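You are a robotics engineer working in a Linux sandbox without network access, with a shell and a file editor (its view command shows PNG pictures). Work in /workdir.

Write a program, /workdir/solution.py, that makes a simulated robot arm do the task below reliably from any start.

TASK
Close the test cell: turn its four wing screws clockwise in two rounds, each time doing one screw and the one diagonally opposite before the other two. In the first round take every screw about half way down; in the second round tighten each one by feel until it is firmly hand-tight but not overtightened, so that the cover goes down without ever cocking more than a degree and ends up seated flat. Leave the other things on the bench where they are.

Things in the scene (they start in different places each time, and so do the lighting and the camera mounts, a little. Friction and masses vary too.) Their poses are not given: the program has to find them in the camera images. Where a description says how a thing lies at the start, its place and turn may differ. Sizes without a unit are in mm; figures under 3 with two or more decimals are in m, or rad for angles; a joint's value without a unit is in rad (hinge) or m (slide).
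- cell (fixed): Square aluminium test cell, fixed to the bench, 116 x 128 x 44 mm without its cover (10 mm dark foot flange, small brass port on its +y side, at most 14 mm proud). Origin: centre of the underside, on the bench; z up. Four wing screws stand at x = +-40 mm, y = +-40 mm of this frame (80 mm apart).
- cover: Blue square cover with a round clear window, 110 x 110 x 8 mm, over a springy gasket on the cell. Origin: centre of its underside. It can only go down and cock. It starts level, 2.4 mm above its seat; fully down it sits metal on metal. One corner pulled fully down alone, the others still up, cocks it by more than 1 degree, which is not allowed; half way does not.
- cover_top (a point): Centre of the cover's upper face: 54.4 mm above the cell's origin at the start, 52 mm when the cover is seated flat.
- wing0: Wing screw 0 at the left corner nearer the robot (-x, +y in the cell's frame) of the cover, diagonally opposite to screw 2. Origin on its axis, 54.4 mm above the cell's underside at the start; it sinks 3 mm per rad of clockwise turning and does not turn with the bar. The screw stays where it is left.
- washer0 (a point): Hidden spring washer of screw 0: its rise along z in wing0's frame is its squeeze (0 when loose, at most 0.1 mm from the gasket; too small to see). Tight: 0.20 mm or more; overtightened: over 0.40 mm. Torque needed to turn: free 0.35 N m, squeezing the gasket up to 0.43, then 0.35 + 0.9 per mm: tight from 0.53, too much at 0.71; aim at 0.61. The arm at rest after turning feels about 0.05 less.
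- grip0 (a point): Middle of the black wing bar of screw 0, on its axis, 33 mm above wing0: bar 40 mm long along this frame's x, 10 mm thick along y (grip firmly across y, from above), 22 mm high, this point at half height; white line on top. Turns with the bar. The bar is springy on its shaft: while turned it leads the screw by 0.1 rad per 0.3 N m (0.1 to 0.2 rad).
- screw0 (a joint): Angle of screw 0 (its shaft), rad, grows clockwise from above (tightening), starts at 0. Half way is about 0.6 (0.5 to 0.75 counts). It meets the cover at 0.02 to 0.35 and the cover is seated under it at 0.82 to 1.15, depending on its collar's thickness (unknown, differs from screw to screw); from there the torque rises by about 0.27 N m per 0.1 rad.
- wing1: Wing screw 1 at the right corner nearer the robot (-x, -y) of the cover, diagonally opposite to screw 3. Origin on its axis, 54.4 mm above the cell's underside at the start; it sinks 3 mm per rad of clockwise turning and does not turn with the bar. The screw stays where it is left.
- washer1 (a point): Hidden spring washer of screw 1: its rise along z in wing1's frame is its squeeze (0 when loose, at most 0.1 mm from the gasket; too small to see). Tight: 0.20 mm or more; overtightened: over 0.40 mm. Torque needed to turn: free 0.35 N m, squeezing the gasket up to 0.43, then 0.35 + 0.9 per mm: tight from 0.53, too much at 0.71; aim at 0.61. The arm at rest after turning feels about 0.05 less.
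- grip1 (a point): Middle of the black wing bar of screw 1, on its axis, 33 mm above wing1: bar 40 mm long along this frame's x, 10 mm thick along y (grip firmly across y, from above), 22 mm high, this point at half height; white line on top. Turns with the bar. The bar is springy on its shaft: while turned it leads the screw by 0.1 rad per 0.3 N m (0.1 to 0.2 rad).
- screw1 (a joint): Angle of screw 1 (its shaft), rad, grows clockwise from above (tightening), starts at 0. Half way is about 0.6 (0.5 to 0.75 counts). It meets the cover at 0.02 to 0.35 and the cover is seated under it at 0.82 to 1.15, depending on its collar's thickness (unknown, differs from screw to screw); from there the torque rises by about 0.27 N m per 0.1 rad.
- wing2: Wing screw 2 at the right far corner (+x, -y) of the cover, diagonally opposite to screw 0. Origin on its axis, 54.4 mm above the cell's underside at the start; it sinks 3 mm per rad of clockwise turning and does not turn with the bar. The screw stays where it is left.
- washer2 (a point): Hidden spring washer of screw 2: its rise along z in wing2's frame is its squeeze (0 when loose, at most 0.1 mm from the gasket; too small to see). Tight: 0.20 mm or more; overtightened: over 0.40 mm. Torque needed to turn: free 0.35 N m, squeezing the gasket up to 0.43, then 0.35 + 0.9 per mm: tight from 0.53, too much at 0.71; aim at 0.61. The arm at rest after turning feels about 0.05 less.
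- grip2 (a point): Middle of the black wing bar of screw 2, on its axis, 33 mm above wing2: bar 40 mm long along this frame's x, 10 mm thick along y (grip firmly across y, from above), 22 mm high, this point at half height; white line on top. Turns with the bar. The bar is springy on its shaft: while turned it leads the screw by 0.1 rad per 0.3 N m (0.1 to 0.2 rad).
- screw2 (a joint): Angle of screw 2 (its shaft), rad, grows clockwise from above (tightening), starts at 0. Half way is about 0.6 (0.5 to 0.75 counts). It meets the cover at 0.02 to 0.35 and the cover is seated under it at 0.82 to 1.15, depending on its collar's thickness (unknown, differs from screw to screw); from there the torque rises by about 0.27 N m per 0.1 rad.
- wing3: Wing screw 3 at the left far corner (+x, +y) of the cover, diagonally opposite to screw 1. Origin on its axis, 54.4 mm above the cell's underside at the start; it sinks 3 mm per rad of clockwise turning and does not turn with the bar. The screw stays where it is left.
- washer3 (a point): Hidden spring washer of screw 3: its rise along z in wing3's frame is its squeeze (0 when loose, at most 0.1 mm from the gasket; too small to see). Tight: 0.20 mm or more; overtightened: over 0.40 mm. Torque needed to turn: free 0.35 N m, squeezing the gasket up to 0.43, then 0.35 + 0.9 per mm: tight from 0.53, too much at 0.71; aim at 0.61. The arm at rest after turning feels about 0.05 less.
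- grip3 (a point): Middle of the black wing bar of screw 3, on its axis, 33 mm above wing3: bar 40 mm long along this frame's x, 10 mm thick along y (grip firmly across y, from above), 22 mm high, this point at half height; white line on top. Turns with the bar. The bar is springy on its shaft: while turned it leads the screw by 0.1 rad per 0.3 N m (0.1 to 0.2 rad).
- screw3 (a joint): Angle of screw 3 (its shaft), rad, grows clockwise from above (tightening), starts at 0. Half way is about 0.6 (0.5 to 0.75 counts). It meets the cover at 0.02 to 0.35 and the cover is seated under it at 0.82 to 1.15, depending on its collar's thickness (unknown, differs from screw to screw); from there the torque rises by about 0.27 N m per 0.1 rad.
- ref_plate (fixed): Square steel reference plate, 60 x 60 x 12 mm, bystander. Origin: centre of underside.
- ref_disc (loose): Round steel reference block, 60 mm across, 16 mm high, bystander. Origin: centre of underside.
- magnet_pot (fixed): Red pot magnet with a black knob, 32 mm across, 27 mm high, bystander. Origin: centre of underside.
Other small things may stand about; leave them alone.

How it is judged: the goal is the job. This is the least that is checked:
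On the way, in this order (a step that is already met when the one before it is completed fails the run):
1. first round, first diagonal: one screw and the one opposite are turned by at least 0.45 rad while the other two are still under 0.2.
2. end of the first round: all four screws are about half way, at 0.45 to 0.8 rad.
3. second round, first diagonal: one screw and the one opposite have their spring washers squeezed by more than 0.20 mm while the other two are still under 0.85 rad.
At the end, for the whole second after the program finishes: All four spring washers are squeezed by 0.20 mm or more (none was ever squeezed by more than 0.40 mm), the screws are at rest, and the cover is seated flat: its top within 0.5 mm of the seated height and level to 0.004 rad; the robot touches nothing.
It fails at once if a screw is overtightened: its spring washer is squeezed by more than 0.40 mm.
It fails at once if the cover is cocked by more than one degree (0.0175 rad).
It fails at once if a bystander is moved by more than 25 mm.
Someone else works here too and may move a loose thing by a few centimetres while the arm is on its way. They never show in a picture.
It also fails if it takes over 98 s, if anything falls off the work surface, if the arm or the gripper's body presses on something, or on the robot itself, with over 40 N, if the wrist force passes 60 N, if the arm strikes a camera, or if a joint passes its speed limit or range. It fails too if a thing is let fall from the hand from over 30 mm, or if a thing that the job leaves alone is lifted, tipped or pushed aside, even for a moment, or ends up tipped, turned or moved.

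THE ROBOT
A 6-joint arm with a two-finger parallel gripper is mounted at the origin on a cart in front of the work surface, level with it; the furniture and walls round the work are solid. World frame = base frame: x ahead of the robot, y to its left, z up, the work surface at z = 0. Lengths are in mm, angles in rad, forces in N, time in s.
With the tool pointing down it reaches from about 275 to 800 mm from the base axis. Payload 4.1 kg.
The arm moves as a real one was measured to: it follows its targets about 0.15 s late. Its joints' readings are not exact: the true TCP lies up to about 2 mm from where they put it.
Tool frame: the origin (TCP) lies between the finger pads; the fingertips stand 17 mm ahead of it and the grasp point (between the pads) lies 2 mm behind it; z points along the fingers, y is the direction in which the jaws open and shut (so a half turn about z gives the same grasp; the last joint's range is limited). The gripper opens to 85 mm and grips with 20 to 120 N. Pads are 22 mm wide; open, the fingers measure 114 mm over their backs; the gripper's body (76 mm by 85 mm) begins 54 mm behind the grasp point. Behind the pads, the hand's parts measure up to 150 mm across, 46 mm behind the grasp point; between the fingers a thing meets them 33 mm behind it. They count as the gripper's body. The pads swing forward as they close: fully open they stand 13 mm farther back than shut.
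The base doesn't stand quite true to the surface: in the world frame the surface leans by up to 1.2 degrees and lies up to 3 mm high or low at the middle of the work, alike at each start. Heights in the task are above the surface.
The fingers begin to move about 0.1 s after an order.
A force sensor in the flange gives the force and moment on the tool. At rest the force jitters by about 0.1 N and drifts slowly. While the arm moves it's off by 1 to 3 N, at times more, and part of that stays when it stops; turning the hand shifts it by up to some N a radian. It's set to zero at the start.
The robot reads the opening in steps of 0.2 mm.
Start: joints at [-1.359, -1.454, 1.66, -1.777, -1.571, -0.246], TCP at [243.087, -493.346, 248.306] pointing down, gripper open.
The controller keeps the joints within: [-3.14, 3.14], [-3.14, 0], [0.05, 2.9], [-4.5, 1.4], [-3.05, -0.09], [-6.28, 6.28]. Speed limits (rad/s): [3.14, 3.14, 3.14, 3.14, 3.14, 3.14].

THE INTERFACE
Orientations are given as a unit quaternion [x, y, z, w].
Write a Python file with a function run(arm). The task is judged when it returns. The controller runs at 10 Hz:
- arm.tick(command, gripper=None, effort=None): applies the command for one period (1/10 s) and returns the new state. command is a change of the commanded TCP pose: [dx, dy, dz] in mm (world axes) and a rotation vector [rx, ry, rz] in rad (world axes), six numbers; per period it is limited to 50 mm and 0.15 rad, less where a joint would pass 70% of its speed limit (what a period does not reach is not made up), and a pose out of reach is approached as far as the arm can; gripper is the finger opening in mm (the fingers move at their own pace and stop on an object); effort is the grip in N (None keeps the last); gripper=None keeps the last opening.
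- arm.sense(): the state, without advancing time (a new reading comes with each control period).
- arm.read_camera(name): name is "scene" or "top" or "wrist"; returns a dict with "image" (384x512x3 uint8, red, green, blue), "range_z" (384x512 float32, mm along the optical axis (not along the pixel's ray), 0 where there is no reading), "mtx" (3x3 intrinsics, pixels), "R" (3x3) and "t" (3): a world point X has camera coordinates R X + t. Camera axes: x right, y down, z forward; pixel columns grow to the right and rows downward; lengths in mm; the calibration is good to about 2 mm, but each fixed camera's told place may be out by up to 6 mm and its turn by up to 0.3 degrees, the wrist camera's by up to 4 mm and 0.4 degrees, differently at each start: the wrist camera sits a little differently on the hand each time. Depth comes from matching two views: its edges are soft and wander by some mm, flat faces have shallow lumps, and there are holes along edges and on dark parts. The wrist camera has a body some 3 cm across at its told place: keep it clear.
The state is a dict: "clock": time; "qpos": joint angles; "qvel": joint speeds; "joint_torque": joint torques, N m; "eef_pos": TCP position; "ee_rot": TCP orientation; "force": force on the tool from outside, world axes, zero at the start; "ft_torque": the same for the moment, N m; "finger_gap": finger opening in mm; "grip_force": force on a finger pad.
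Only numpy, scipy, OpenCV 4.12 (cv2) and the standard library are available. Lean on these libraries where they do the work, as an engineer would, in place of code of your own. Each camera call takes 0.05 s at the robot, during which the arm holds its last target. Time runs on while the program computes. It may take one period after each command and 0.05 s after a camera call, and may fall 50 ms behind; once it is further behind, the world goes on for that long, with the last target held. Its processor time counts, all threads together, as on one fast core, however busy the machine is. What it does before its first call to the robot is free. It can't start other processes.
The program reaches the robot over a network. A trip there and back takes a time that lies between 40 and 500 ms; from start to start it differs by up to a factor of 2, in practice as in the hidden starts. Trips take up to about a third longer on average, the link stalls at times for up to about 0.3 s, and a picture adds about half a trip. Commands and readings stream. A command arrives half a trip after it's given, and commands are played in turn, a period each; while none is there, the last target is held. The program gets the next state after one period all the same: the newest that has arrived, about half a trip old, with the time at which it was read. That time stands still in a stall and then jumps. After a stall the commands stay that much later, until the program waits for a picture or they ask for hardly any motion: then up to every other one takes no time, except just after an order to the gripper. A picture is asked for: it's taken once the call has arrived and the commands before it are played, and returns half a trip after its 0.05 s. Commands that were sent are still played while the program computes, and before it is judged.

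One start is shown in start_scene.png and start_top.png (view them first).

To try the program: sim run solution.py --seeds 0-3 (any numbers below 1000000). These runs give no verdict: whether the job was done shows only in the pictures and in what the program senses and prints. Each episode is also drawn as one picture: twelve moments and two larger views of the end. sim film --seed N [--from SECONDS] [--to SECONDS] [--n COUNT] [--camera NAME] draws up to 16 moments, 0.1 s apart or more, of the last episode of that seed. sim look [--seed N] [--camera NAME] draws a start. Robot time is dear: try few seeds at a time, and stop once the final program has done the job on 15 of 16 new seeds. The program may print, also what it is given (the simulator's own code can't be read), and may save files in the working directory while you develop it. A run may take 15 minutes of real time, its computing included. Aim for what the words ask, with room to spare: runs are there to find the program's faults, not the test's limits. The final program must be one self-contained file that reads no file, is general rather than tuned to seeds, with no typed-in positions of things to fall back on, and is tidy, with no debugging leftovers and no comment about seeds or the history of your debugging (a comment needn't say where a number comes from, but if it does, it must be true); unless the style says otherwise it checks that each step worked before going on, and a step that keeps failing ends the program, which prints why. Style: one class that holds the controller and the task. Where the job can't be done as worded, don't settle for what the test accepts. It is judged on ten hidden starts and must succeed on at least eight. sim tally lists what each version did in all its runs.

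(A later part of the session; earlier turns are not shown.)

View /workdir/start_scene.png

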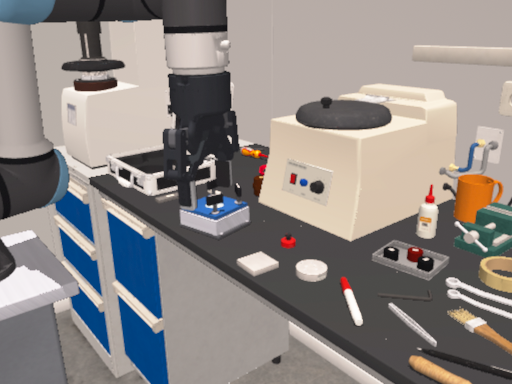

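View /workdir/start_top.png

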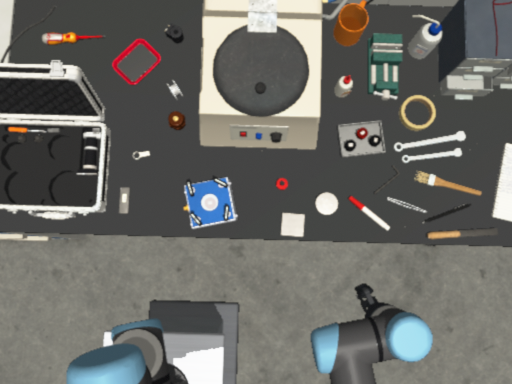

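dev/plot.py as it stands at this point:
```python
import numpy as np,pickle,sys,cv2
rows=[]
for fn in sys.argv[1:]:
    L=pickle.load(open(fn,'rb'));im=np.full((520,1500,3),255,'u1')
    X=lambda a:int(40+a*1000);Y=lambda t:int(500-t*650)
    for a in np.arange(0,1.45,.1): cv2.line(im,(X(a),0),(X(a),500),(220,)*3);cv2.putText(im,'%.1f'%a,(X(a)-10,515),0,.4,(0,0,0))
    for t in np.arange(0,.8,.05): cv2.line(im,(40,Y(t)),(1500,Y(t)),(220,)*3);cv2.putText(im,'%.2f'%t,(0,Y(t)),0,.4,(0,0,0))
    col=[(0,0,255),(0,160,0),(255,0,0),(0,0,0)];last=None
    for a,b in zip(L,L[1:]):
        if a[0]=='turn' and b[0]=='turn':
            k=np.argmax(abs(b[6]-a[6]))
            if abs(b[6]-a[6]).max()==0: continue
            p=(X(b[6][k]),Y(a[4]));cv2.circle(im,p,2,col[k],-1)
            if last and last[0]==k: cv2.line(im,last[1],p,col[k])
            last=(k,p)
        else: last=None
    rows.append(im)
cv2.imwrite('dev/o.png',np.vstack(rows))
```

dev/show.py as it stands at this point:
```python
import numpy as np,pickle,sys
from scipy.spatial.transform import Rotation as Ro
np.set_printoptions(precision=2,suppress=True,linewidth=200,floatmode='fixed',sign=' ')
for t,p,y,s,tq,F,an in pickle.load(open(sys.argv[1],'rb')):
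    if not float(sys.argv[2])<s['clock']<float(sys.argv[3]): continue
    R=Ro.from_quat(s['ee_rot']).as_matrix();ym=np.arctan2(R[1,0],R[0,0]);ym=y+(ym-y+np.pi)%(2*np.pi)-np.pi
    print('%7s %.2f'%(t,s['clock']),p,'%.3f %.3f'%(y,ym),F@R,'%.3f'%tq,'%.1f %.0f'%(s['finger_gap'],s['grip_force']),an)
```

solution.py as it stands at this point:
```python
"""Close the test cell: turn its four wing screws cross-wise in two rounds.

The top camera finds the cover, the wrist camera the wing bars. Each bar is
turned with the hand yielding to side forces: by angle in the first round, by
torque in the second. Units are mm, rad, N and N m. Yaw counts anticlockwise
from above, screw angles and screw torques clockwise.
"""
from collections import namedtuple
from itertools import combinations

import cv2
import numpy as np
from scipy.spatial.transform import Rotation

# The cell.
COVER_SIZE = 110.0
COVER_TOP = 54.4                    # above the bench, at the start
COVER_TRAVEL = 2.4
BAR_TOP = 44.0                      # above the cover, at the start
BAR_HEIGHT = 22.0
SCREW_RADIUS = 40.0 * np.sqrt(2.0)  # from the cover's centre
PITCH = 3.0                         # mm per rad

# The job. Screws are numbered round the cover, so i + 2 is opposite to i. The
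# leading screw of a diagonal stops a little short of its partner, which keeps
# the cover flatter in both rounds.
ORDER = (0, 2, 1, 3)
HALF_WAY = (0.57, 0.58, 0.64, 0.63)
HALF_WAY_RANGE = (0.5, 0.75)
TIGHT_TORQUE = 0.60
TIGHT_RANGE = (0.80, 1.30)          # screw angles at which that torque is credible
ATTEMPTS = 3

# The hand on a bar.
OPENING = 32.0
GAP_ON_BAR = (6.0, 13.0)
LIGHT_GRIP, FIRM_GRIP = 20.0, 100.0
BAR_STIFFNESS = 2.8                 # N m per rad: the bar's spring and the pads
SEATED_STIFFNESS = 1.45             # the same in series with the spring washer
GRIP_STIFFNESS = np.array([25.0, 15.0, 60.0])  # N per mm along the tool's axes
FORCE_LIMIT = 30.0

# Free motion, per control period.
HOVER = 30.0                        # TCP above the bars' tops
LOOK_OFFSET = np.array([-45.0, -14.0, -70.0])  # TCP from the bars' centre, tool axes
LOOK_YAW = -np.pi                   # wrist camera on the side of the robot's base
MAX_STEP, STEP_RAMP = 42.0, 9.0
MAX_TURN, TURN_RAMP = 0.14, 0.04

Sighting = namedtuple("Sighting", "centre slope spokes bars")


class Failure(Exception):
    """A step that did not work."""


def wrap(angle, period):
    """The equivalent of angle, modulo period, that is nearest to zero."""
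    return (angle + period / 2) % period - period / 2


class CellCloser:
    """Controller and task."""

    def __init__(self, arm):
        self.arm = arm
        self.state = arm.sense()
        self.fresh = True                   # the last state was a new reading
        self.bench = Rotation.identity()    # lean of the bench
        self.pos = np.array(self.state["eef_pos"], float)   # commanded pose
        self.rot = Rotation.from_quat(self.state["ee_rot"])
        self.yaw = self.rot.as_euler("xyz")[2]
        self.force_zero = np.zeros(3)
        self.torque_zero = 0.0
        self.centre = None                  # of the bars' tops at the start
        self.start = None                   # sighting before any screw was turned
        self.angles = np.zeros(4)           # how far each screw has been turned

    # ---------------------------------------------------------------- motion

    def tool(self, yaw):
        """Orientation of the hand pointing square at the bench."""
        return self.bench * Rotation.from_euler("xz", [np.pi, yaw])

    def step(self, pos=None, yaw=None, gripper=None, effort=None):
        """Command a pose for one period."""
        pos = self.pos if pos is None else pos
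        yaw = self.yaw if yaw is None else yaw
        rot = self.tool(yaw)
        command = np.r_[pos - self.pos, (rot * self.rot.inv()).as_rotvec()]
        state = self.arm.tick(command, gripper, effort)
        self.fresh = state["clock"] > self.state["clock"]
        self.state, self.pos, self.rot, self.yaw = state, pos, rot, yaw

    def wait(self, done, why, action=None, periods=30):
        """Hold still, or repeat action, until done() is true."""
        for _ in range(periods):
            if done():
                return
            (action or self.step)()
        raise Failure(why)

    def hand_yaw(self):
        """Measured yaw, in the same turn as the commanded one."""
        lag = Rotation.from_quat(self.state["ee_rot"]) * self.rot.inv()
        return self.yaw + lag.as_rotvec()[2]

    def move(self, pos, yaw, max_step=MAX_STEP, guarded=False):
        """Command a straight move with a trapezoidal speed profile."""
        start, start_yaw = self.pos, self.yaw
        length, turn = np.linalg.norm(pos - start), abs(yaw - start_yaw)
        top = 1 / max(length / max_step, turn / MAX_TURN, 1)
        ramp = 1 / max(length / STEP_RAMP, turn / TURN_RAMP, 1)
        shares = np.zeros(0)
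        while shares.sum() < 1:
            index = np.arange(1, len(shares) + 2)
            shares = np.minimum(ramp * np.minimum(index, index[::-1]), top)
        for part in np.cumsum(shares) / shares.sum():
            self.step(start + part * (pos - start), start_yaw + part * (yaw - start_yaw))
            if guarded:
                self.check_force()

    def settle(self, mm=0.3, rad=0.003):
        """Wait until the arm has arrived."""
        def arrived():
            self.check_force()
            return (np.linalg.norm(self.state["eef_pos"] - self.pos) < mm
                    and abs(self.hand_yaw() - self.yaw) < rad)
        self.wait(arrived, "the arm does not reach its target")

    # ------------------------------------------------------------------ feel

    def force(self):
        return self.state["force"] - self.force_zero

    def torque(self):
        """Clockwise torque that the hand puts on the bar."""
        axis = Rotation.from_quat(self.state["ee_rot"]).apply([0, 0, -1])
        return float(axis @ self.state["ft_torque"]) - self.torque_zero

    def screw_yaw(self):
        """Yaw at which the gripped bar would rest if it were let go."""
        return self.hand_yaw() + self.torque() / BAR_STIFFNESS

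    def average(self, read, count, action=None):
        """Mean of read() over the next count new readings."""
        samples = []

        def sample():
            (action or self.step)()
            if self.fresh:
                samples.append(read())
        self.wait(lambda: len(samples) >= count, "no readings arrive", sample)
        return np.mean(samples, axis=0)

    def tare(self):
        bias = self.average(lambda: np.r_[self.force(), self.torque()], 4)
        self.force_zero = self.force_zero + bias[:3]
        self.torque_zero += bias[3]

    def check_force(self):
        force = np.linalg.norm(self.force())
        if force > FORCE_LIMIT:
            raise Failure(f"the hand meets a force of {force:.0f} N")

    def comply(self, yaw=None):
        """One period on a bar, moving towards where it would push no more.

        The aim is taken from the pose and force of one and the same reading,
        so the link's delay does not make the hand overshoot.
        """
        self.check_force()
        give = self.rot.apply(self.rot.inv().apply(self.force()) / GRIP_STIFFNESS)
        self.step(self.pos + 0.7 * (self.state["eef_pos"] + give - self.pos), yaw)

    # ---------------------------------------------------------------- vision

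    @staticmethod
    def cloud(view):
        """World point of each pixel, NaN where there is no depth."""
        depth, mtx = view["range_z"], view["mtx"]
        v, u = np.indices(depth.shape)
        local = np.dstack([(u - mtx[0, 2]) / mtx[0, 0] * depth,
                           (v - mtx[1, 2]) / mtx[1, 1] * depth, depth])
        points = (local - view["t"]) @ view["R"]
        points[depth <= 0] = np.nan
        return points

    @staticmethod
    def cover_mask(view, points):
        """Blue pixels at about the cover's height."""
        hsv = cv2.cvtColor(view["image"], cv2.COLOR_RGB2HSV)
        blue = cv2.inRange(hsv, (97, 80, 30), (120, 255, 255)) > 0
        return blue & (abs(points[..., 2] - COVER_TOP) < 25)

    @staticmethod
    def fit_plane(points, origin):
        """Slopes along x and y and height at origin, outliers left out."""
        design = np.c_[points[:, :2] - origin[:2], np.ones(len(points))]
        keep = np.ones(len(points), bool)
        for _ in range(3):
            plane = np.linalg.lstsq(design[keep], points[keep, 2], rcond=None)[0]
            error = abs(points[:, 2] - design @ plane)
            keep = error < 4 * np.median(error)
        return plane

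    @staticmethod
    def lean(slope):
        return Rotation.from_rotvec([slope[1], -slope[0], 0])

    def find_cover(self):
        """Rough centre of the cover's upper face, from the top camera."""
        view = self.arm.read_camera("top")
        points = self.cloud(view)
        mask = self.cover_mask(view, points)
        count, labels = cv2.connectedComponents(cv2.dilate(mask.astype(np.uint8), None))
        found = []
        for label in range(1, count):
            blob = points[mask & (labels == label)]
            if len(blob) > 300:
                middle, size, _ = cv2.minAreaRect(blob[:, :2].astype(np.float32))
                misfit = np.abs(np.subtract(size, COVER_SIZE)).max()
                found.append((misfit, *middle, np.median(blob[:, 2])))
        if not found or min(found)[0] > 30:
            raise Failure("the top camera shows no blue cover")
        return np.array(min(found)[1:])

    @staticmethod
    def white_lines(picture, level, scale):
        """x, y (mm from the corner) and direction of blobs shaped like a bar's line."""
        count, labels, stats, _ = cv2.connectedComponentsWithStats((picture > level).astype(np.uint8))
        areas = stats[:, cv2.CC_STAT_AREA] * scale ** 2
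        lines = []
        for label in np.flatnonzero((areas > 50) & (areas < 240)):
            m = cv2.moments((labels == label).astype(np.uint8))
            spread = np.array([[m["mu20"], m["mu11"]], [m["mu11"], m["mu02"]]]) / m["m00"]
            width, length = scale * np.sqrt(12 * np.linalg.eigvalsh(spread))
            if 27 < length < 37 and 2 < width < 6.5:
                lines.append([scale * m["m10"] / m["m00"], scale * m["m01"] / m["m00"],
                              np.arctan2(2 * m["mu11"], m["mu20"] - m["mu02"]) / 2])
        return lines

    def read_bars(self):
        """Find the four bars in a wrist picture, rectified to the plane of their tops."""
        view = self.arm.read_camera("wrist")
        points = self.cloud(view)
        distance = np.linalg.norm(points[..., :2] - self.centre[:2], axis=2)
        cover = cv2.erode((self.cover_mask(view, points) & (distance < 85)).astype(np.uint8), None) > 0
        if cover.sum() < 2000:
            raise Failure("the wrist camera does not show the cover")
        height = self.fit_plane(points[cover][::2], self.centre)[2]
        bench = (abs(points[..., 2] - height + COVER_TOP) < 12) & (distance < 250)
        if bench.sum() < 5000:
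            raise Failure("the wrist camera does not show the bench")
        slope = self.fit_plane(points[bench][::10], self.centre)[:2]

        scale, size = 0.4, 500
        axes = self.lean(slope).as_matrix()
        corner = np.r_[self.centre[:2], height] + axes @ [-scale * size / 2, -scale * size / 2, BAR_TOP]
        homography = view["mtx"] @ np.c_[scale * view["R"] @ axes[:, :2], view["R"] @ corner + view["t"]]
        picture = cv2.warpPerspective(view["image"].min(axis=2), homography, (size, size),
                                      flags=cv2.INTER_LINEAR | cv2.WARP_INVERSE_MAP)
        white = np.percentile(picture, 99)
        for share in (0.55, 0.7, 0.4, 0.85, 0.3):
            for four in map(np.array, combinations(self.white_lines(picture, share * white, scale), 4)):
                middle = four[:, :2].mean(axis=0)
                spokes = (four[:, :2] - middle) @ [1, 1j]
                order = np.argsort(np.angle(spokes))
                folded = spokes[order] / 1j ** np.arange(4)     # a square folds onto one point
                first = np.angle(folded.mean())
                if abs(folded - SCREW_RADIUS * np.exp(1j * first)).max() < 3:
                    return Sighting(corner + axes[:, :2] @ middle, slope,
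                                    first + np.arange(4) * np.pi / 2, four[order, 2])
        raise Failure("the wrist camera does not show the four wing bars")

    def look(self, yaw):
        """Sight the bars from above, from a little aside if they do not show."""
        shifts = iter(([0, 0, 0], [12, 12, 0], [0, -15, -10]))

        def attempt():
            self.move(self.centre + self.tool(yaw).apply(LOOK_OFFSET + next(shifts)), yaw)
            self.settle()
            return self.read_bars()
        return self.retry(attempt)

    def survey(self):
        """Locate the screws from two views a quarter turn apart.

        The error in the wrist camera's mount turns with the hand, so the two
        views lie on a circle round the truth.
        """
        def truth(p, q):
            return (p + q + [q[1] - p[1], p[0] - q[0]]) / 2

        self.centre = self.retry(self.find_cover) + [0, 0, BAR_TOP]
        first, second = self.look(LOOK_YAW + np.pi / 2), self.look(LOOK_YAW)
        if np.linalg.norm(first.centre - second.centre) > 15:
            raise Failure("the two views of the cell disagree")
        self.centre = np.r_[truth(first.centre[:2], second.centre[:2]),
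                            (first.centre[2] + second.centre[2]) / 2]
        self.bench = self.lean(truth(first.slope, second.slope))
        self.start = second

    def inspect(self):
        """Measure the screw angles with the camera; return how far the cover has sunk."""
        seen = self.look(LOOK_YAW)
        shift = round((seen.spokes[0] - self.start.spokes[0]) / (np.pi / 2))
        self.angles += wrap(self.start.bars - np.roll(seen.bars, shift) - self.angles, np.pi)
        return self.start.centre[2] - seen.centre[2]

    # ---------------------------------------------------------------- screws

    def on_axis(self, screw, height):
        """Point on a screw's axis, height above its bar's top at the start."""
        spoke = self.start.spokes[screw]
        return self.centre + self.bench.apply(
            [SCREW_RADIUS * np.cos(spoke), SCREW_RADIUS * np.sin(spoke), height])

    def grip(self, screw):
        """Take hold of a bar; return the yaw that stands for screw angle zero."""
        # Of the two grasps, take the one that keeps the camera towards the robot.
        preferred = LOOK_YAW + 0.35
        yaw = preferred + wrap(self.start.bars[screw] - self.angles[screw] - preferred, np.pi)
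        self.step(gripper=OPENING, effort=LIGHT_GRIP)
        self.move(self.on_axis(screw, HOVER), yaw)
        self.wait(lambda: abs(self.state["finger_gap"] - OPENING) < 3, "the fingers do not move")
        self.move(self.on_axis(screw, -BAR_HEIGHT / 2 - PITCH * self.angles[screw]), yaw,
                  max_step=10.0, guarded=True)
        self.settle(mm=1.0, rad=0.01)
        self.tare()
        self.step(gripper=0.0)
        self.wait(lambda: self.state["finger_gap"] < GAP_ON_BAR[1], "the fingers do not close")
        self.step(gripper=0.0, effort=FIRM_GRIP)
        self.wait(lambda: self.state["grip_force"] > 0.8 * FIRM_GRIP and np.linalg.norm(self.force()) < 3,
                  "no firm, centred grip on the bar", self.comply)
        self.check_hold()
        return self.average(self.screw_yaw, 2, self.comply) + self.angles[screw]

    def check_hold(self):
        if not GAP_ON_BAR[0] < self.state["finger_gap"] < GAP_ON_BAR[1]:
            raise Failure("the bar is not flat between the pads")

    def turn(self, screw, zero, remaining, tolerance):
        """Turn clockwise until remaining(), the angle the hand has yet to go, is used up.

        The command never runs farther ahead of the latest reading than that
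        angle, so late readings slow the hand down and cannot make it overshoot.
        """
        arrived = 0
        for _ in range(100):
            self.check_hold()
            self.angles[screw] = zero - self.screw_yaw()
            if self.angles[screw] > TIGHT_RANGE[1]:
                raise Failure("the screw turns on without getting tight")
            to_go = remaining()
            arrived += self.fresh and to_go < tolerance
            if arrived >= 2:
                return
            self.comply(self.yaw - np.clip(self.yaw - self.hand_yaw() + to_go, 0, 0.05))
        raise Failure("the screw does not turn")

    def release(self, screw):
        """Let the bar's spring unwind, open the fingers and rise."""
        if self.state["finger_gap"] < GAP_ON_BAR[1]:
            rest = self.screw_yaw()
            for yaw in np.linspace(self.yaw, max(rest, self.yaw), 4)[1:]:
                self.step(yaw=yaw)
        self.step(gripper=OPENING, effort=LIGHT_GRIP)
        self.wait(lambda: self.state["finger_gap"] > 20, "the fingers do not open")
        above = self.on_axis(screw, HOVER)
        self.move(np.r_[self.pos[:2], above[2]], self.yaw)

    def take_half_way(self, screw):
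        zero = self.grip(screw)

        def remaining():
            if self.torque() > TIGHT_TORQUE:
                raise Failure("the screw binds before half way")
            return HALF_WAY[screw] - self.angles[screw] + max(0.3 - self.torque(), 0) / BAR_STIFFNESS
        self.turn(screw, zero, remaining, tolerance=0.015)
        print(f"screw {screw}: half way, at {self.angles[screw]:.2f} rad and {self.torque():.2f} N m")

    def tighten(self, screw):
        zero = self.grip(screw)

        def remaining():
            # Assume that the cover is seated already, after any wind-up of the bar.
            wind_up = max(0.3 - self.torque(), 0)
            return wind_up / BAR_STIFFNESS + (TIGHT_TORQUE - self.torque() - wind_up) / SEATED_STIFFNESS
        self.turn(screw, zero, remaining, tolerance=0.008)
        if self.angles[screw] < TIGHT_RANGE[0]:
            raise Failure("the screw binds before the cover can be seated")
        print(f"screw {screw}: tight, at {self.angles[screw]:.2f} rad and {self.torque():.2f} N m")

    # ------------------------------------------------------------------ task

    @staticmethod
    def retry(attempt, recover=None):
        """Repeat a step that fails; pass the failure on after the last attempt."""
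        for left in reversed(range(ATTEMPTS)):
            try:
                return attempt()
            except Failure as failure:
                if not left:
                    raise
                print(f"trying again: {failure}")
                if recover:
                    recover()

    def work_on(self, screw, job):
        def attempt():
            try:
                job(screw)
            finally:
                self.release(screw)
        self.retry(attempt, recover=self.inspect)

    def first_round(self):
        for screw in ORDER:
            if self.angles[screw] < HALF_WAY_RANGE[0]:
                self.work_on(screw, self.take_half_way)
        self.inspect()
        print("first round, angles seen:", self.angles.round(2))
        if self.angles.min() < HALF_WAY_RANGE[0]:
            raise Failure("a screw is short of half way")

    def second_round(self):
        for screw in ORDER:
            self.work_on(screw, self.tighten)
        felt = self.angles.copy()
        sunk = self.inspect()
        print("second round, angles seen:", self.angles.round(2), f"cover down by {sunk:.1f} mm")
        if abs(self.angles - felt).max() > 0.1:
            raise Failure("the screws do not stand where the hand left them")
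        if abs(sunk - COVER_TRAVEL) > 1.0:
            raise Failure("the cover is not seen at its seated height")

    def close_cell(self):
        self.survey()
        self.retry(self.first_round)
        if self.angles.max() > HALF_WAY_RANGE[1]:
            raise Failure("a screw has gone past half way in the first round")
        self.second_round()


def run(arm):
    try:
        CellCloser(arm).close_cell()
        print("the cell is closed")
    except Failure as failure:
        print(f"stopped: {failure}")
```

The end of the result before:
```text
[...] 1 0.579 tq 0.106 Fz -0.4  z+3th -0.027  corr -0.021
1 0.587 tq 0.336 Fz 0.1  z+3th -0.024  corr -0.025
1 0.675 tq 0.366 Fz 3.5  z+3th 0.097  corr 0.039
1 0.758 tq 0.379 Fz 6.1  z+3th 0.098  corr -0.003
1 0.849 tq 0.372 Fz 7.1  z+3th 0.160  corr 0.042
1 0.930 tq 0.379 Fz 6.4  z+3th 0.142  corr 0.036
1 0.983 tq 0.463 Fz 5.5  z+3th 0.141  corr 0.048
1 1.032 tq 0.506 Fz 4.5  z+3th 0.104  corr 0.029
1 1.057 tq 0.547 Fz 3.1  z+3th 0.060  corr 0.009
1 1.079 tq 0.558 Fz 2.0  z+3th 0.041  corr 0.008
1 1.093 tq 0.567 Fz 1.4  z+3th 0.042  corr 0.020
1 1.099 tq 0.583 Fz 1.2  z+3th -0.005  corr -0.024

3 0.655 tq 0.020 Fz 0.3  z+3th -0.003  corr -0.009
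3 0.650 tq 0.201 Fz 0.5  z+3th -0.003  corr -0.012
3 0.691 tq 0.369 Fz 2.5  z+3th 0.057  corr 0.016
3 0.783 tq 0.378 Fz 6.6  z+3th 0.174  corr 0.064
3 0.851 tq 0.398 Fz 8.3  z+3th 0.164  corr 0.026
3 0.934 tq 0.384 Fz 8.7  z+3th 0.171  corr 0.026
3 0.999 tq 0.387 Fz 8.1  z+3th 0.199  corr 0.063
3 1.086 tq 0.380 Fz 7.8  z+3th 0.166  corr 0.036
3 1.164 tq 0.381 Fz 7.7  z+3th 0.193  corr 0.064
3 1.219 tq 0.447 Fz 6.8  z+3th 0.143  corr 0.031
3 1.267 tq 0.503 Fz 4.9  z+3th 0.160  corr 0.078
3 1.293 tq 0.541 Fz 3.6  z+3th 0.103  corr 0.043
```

```bash
cd /workdir; python3 - <<'E'
s=open('solution.py').read()
s=s.replace("TIGHT_RANGE = (0.80, 1.30) ","TIGHT_RANGE = (0.85, 1.40) ")
s=s.replace("TIGHT_TORQUE = 0.60","FREE_TORQUE = 0.35\nTIGHT_TORQUE = 0.59")
s=s.replace("SEATED_STIFFNESS = 1.45             # the same in series with the spring washer","SEATED_STIFFNESS = 1.3              # the same in series with a seated screw")
s=s.replace('''    def comply(self, yaw=None):''','''    def wind_up(self):
        """Angle that the bar's spring has yet to take up before the screw can move."""
        return max(FREE_TORQUE - self.torque(), 0) / BAR_STIFFNESS

    def comply(self, yaw=None):''')
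s=s.replace('''        self.check_force()
        give = self.rot.apply(self.rot.inv().apply(self.force()) / GRIP_STIFFNESS)
        self.step(self.pos + 0.7 * (self.state["eef_pos"] + give - self.pos), yaw)
''','''        self.check_force()
        give = self.rot.inv().apply(self.force()) / GRIP_STIFFNESS
        if yaw is not None:     # sink with the screw
            give[2] += PITCH * max(self.hand_yaw() - yaw - self.wind_up(), 0)
        aim = self.state["eef_pos"] + self.rot.apply(give)
        self.step(self.pos + 0.7 * (aim - self.pos), yaw)
''')
s=s.replace("max(0.3 - self.torque(), 0) / BAR_STIFFNESS\n        self.turn","self.wind_up()\n        self.turn")
s=s.replace('''            wind_up = max(0.3 - self.torque(), 0)
            return wind_up / BAR_STIFFNESS + (TIGHT_TORQUE - self.torque() - wind_up) / SEATED_STIFFNESS
''','''            return self.wind_up() + (TIGHT_TORQUE - max(self.torque(), FREE_TORQUE)) / SEATED_STIFFNESS
''')
open('solution.py','w').write(s)
E
cat >> dev/tail.py <<'E'
def extra(c):
    zero=c.grip(0)
    def go(d,n,tag):
        for i in range(n):
            c.comply(c.yaw-d if d>0 else None) if d>=0 else (c.check_force(),c.step(c.pos+.7*(c.state['eef_pos']+c.force()/40-c.pos),c.yaw-d))
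            if i%2: print(tag,'%.3f %.3f Fz %.1f'%(zero-c.screw_yaw(),c.torque(),c.force()[2]))
    go(.012,16,'load');go(0,10,'rest');go(-.02,26,'rev');go(.02,25,'fwd');go(0,20,'rest');c.release(0)
E
(cat solution.py; sed 's/EXTRA/extra(c)/' dev/tail.py) > dev/t.py; rm dev/log_*; sim run dev/t.py --seeds 3; python3 dev/plot.py dev/log_*
```

View /workdir/dev/o.png

```text
seed 3: stopped at 19.75 s: the arm or the gripper's body pressed on something with over 40 N (gripper body on polisher_c4) (19.75 s)
  peaks (forces smoothed over 0.04 s; joint_speed as a share of its limit): {'wrist_N': 45.34, 'joint_speed': 0.47}
  printed:
     seen 2.5 [ 569.21 -121.67   97.2 ] [-0.88 -0.79] -2.309 [-0.272  0.928  0.147  0.548]
     seen 4.6 [ 568.46 -120.79   97.09] [-0.82 -0.98] -2.303 [-0.253  0.946  0.149  0.545]
    screw 0: half way, at 0.57 rad and 0.37 N m
    screw 2: half way, at 0.63 rad and 0.41 N m
seed 3 drawn, picture: /workdir/pics/film_5_3.png
1 run
```

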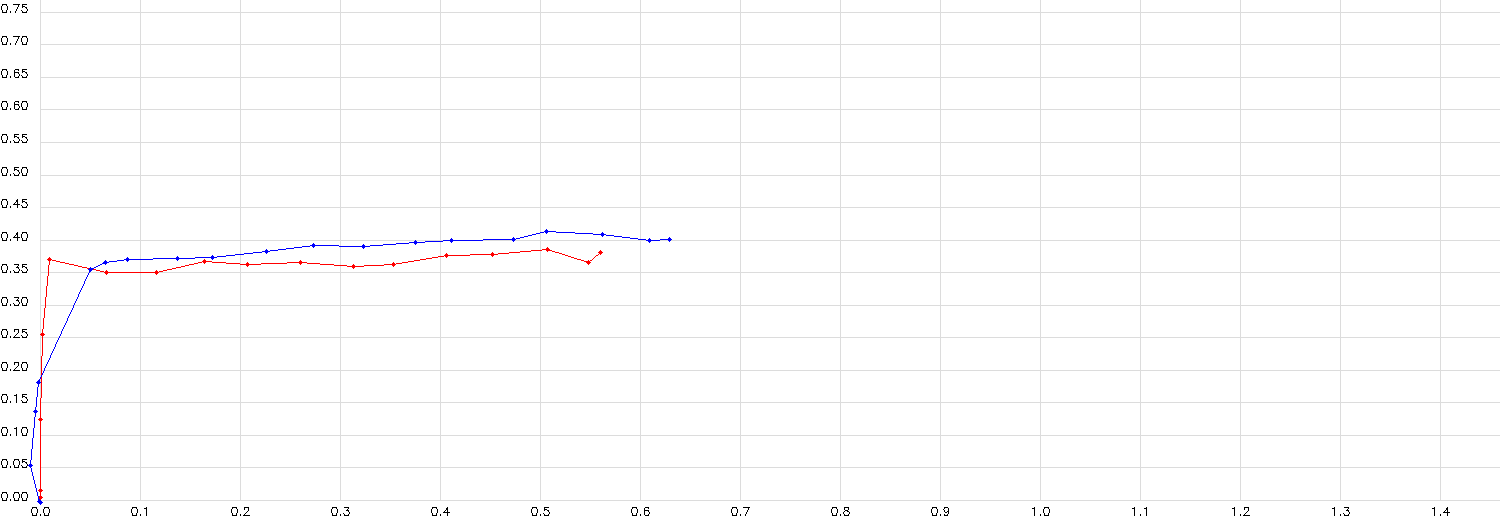

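```bash
cd /workdir; python3 dev/show.py dev/log_* 17.5 20; sim film --seed 3 --from 18.5 --to 19.7 --n 4;  sim film --seed 3 --from 18.5 --to 19.7 --n 4 --camera top
```

View /workdir/pics/film_5_3.png

```text
release 17.59 [607.04 -78.81 104.54] -3.627 -3.627 [ 0.48  0.01  0.19] -0.005 32.0 0 [ 0.57  0.00  0.63  0.00]
release 17.68 [607.04 -78.81 118.74] -3.627 -3.627 [ 0.12  0.05  0.18] 0.001 32.0 0 [ 0.57  0.00  0.63  0.00]
release 17.76 [607.04 -78.81 125.84] -3.627 -3.627 [-0.29  0.15  0.59] 0.004 32.0 0 [ 0.57  0.00  0.63  0.00]
   grip 17.88 [607.04 -78.81 125.84] -3.627 -3.627 [ 0.66 -0.41 -0.08] 0.008 32.0 0 [ 0.57  0.00  0.63  0.00]
   grip 17.98 [607.17 -80.98 125.88] -3.588 -3.627 [ 0.17 -0.49 -0.06] 0.015 32.0 0 [ 0.57  0.00  0.63  0.00]
   grip 18.09 [607.44 -85.33 125.94] -3.509 -3.627 [ 0.58 -0.05 -0.75] -0.001 32.0 0 [ 0.57  0.00  0.63  0.00]
   grip 18.19 [607.83 -91.86 126.04] -3.392 -3.615 [-0.62 -0.50 -0.07] 0.001 32.0 0 [ 0.57  0.00  0.63  0.00]
   grip 18.29 [608.29 -99.47 126.16] -3.254 -3.573 [ 0.33  0.88 -0.32] -0.003 32.0 0 [ 0.57  0.00  0.63  0.00]
   grip 18.39 [ 608.75 -107.09  126.27] -3.117 -3.495 [ 0.75 -0.41 -0.26] 0.013 32.0 0 [ 0.57  0.00  0.63  0.00]
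   grip 18.48 [ 609.21 -114.70  126.39] -2.980 -3.395 [ 0.33  0.72 -0.63] 0.003 32.0 0 [ 0.57  0.00  0.63  0.00]
   grip 18.59 [ 609.66 -122.31  126.50] -2.843 -3.257 [-0.31  0.62 -0.61] 0.001 32.0 0 [ 0.57  0.00  0.63  0.00]
   grip 18.70 [ 610.12 -129.92  126.62] -2.705 -3.111 [ 0.62  1.13  0.41] -0.001 32.0 0 [ 0.57  0.00  0.63  0.00]
   grip 18.79 [ 610.58 -137.54  126.74] -2.568 -2.986 [-0.54  0.53 -0.24] 0.000 32.0 0 [ 0.57  0.00  0.63  0.00]
   grip 18.89 [ 611.04 -145.15  126.85] -2.431 -2.849 [-0.73  0.15 -0.16] 0.003 32.0 0 [ 0.57  0.00  0.63  0.00]
   grip 19.00 [ 611.43 -151.68  126.95] -2.313 -2.700 [-0.42  0.23 -0.28] -0.001 32.0 0 [ 0.57  0.00  0.63  0.00]
   grip 19.09 [ 611.70 -156.03  127.02] -2.235 -2.574 [-0.37  0.11  0.38] -0.012 32.0 0 [ 0.57  0.00  0.63  0.00]
   grip 19.19 [ 611.83 -158.20  127.05] -2.196 -2.443 [-0.39  0.11 -0.15] -0.007 32.0 0 [ 0.57  0.00  0.63  0.00]
   grip 19.27 [ 611.70 -158.32  119.36] -2.196 -2.358 [-0.35  0.13 -0.86] 0.001 32.0 0 [ 0.57  0.00  0.63  0.00]
   grip 19.38 [ 611.56 -158.46  110.82] -2.196 -2.260 [-0.37 -0.76 -0.06] 0.001 32.0 0 [ 0.57  0.00  0.63  0.00]
   grip 19.49 [ 611.42 -158.60  102.29] -2.196 -2.215 [-0.67 -0.54 -0.66] 0.007 32.0 0 [ 0.57  0.00  0.63  0.00]
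   grip 19.59 [ 611.28 -158.73   93.75] -2.196 -2.201 [-0.84 -0.34 -0.73] -0.002 32.0 0 [ 0.57  0.00  0.63  0.00]
picture: /workdir/pics/part_0_3.png
picture: /workdir/pics/part_1_3.png
```

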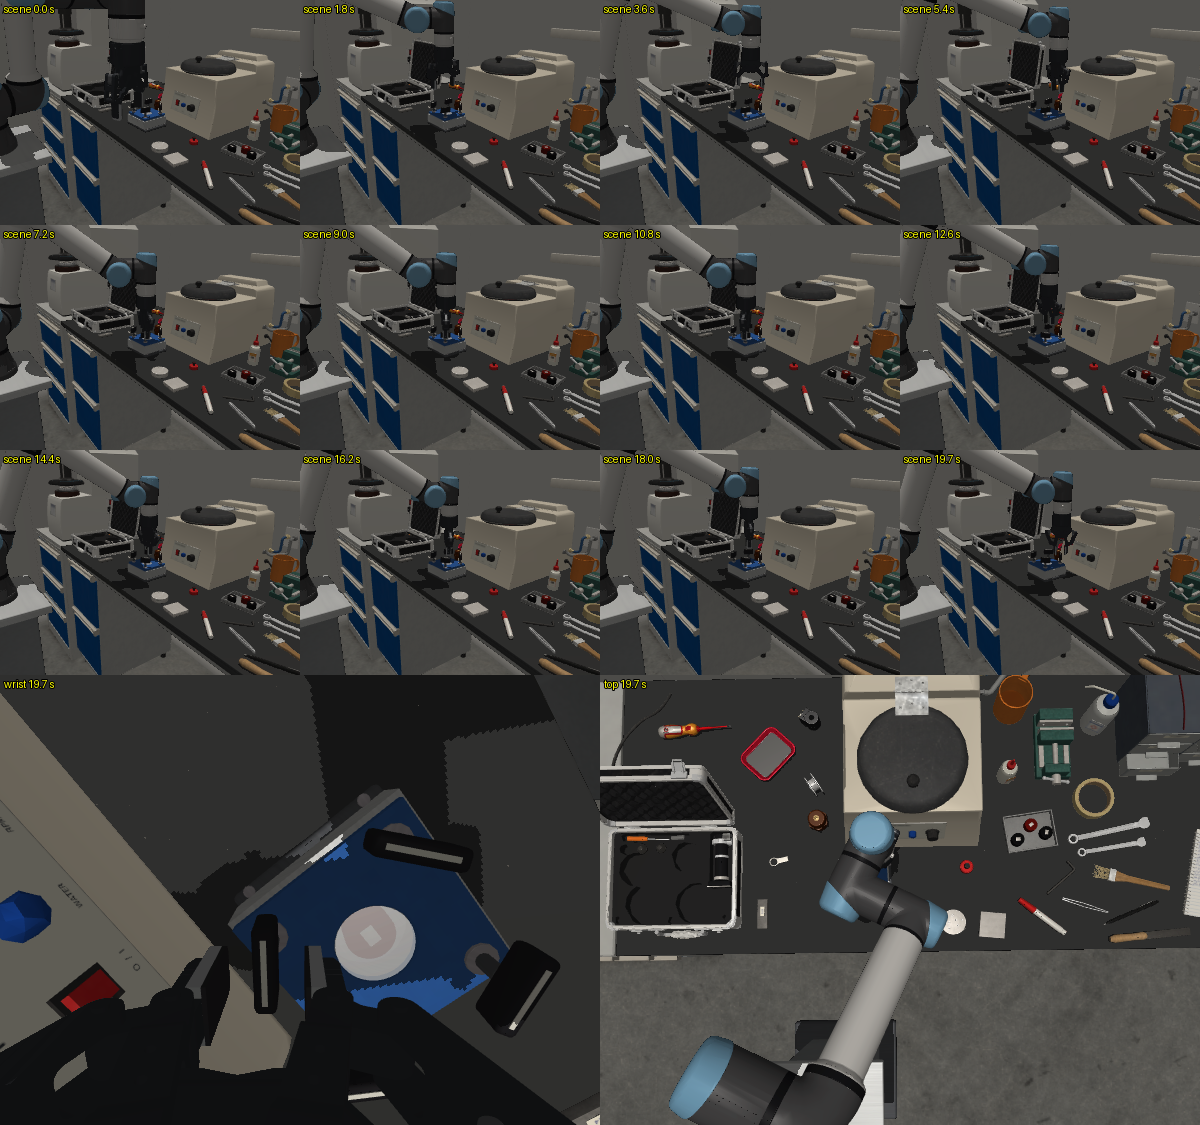

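View /workdir/pics/part_0_3.png

```bash
cd /workdir; cat > dev/a3.py <<'E'
import numpy as np,pickle,cv2,glob
np.set_printoptions(precision=1,suppress=True,linewidth=200)
d=pickle.load(open('dev/p1_526.pkl','rb'))
for c in [d['top']]+[w[0] for w in d['w']]+[pickle.load(open('dev/p0.pkl','rb'))[k] for k in('top','scene')]:
    z=c['range_z'];v,u=np.mgrid[:384,:512];K=c['mtx']
    P=((np.dstack([(u-K[0,2])/K[0,0]*z,(v-K[1,2])/K[1,1]*z,z])-c['t'])@c['R'])[z>0]
    print()
    for y0,y1 in((-130,-100),(-200,-160),(-300,-260)):
      Q=P[(P[:,1]>y0)&(P[:,1]<y1)&(P[:,0]>620)&(P[:,0]<760)]
      print([(h,int(np.median(Q[abs(Q[:,2]-h)<6,0]))) for h in range(20,240,20) if (abs(Q[:,2]-h)<6).sum()>3])
E
python3 dev/a3.py; for s in 3 4 5 6 7 8 9 10 11 12 13 14; do sim look --seed $s --camera top; done >/dev/null; python3 -c "
import cv2,numpy as np
I=[cv2.resize(cv2.imread('pics/look_%d.png'%i)[90:250,140:340],None,fx=2,fy=2) for i in range(4,16)]
cv2.imwrite('dev/o2.png',np.vstack([np.hstack(I[i:i+4]) for i in (0,4,8)]))"
```

View /workdir/dev/o2.png

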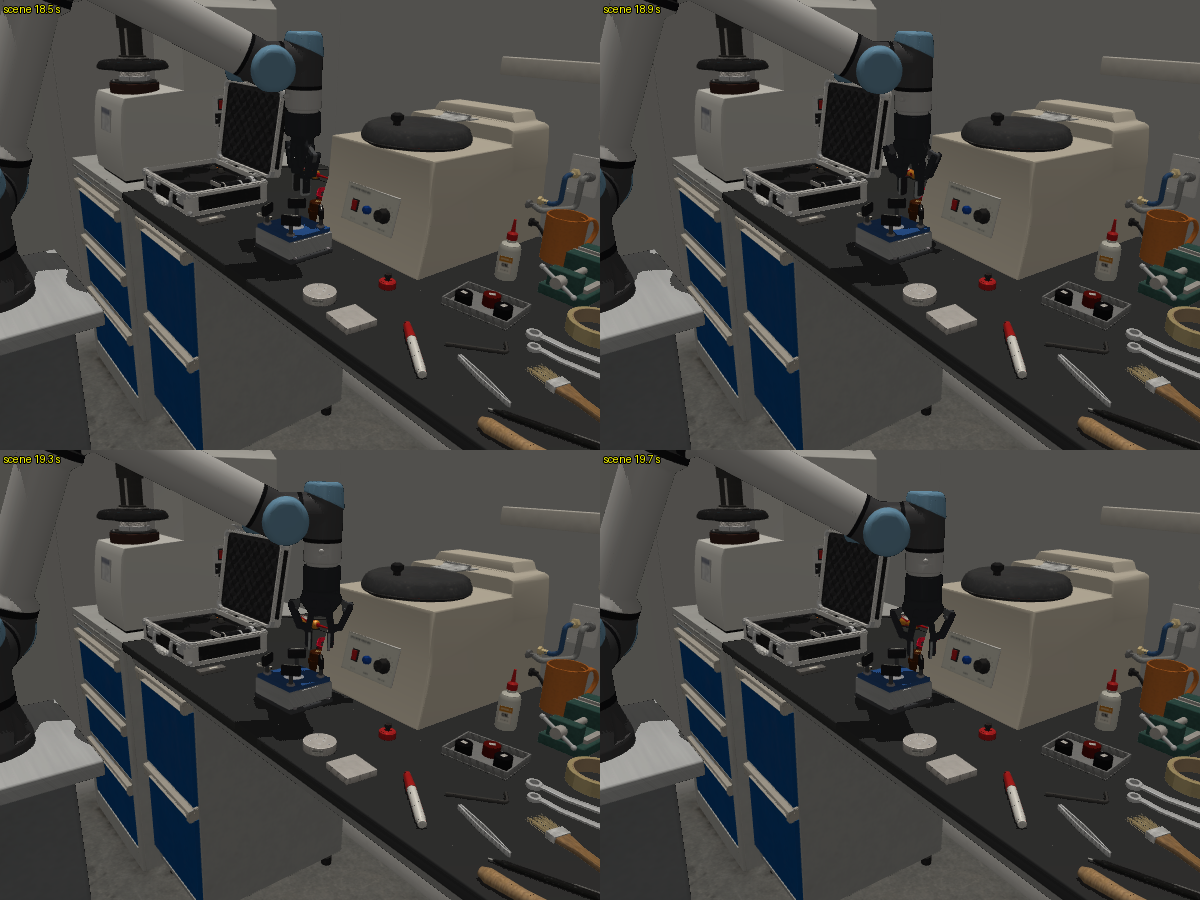

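```text

[(20, 668), (40, 672), (60, 678), (80, 685), (100, 689), (120, 692), (140, 693), (160, 693), (180, 693), (200, 694), (220, 730)]
[(20, 668), (40, 672), (60, 674), (80, 678), (100, 684), (120, 689), (140, 693), (160, 694), (180, 696), (200, 697), (220, 699)]
[(20, 665), (40, 668), (60, 668), (80, 674), (100, 675), (120, 684), (140, 690), (160, 693), (180, 694), (200, 695), (220, 697)]

[(20, 657), (40, 662), (60, 667), (80, 672)]
[(20, 657)]
[]

[(20, 661), (40, 666), (60, 671), (80, 676), (100, 672)]
[(20, 660), (40, 666), (60, 669), (80, 672), (100, 677), (120, 653), (140, 661)]
[(20, 660), (40, 665), (60, 669)]

[(20, 660), (40, 665), (60, 670), (80, 675), (100, 680), (120, 683)]
[(20, 659), (40, 664), (60, 669), (80, 671), (100, 677), (120, 681), (140, 684)]
[(60, 667)]

[(20, 659), (40, 663), (60, 668), (80, 674), (100, 678), (120, 682), (140, 683), (160, 684), (180, 686), (200, 687), (220, 722)]
[(20, 660), (40, 664), (60, 667), (80, 669), (100, 673), (120, 678), (140, 682), (160, 684), (180, 685), (200, 687), (220, 691)]
[(20, 654), (40, 658), (60, 662), (80, 664), (100, 669), (120, 682), (140, 685), (160, 686), (180, 687), (200, 686), (220, 691)]

[(20, 660), (40, 665), (60, 667), (80, 672), (100, 680), (120, 685), (140, 688), (160, 688), (180, 686), (200, 688), (220, 699)]
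[(20, 656), (40, 661), (60, 668), (80, 669), (100, 675), (120, 683), (140, 688), (160, 687), (180, 686), (200, 686), (220, 689)]
[(20, 659), (40, 665), (60, 668), (80, 667), (100, 663), (120, 679), (140, 685), (160, 691), (180, 686), (200, 684), (220, 688)]
```

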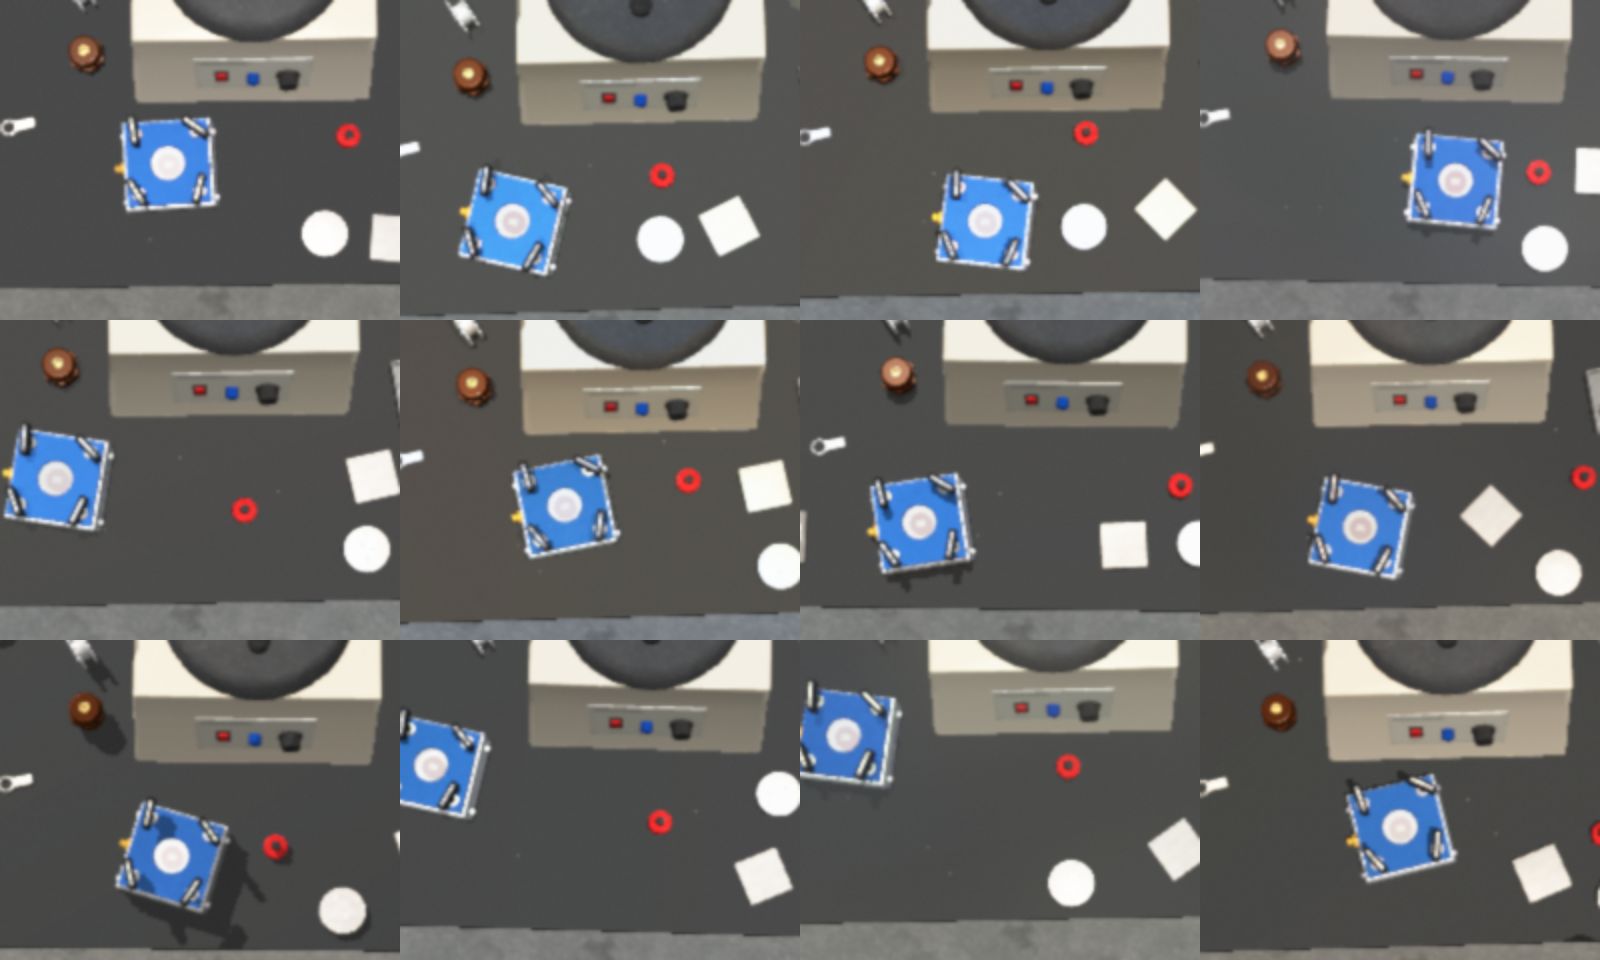

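```bash
cd /workdir; (cat solution.py; cat <<'E'

def run(arm):
    c=CellCloser(arm);np.set_printoptions(precision=1,suppress=True)
    c.step(gripper=32,effort=20)
    c.move(np.array([560,-160,130.]),-np.pi/2)
    for y,b,x0,zs in((-160,90,578,(86,96,104,126)),(-160,30,606,(86,104)),(-160,0,620,(86,)),(-260,90,578,(86,104)),(-105,90,580,(86,))):
        yaw=np.radians(b)-np.pi;x=x0
        c.move(np.array([min(c.pos[0],x0)-8,c.pos[1],c.pos[2]]),c.yaw)
        c.move(np.array([c.pos[0],y,zs[0]*1.]),yaw)
        for z in zs:
            c.move(np.array([x,y,z*1.]),yaw);c.settle(1,.01);f0=c.force();m0=c.state['ft_torque']
            for i in range(130):
                c.step(np.array([c.state['eef_pos'][0]+2.0,y,z]))
                if np.linalg.norm(c.force()-f0)>4: break
            p=c.state['eef_pos'];F=c.force()-f0
            print(c.state['clock'],'y',y,'beta',b,'z',z,'x',p[0].round(1),'F',F,'M',(c.state['ft_torque']-m0)*1000)
            x=p[0]-3;c.move(np.array([x,y,z*1.]),yaw)
E
) > dev/t.py; sim run dev/t.py --seeds 12
```

```text
seed 12: ran (47.9 s)
  peaks (forces smoothed over 0.04 s; joint_speed as a share of its limit): {'wrist_N': 25.48, 'joint_speed': 0.47}
  printed:
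    8.2583 y -160 beta 90 z 86 x 602.0 F [-9.2  0.4  2.8] M [  82.6 1478.6  -44.2]
    9.7583 y -160 beta 90 z 96 x 602.1 F [-6.   0.1  2. ] M [ 40.5 948.3 -41.7]
    11.35 y -160 beta 90 z 104 x 602.9 F [-5.6 -0.   1.7] M [ 76.9 826.3 -30.9]
    15.0583 y -160 beta 90 z 126 x 612.7 F [-9.9  1.3  3.4] M [ 180.2 1743.2  -10.5]
    21.35 y -160 beta 30 z 86 x 625.5 F [-8.5  1.2  2.1] M [  48.5 1389.1 -377.1]
    23.05 y -160 beta 30 z 104 x 626.3 F [-5.6  0.1  1. ] M [  57.2  884.5 -251.5]
    30.9583 y -160 beta 0 z 86 x 648.9 F [-7.4  0.4  1.6] M [  26.7 1142.9  -83.7]
    38.5167 y -260 beta 90 z 86 x 601.9 F [-8.4  0.7  2.6] M [ 122.8 1395.5  -22.1]
    40.0583 y -260 beta 90 z 104 x 602.1 F [-6.   0.7  1. ] M [  83.9 1018.   -19.3]
    46.3333 y -105 beta 90 z 86 x 602.0 F [-5.4  0.1  1.1] M [  7.2 869.4 -31.6]
seed 12 drawn, picture: /workdir/pics/film_6_12.png
1 run
```

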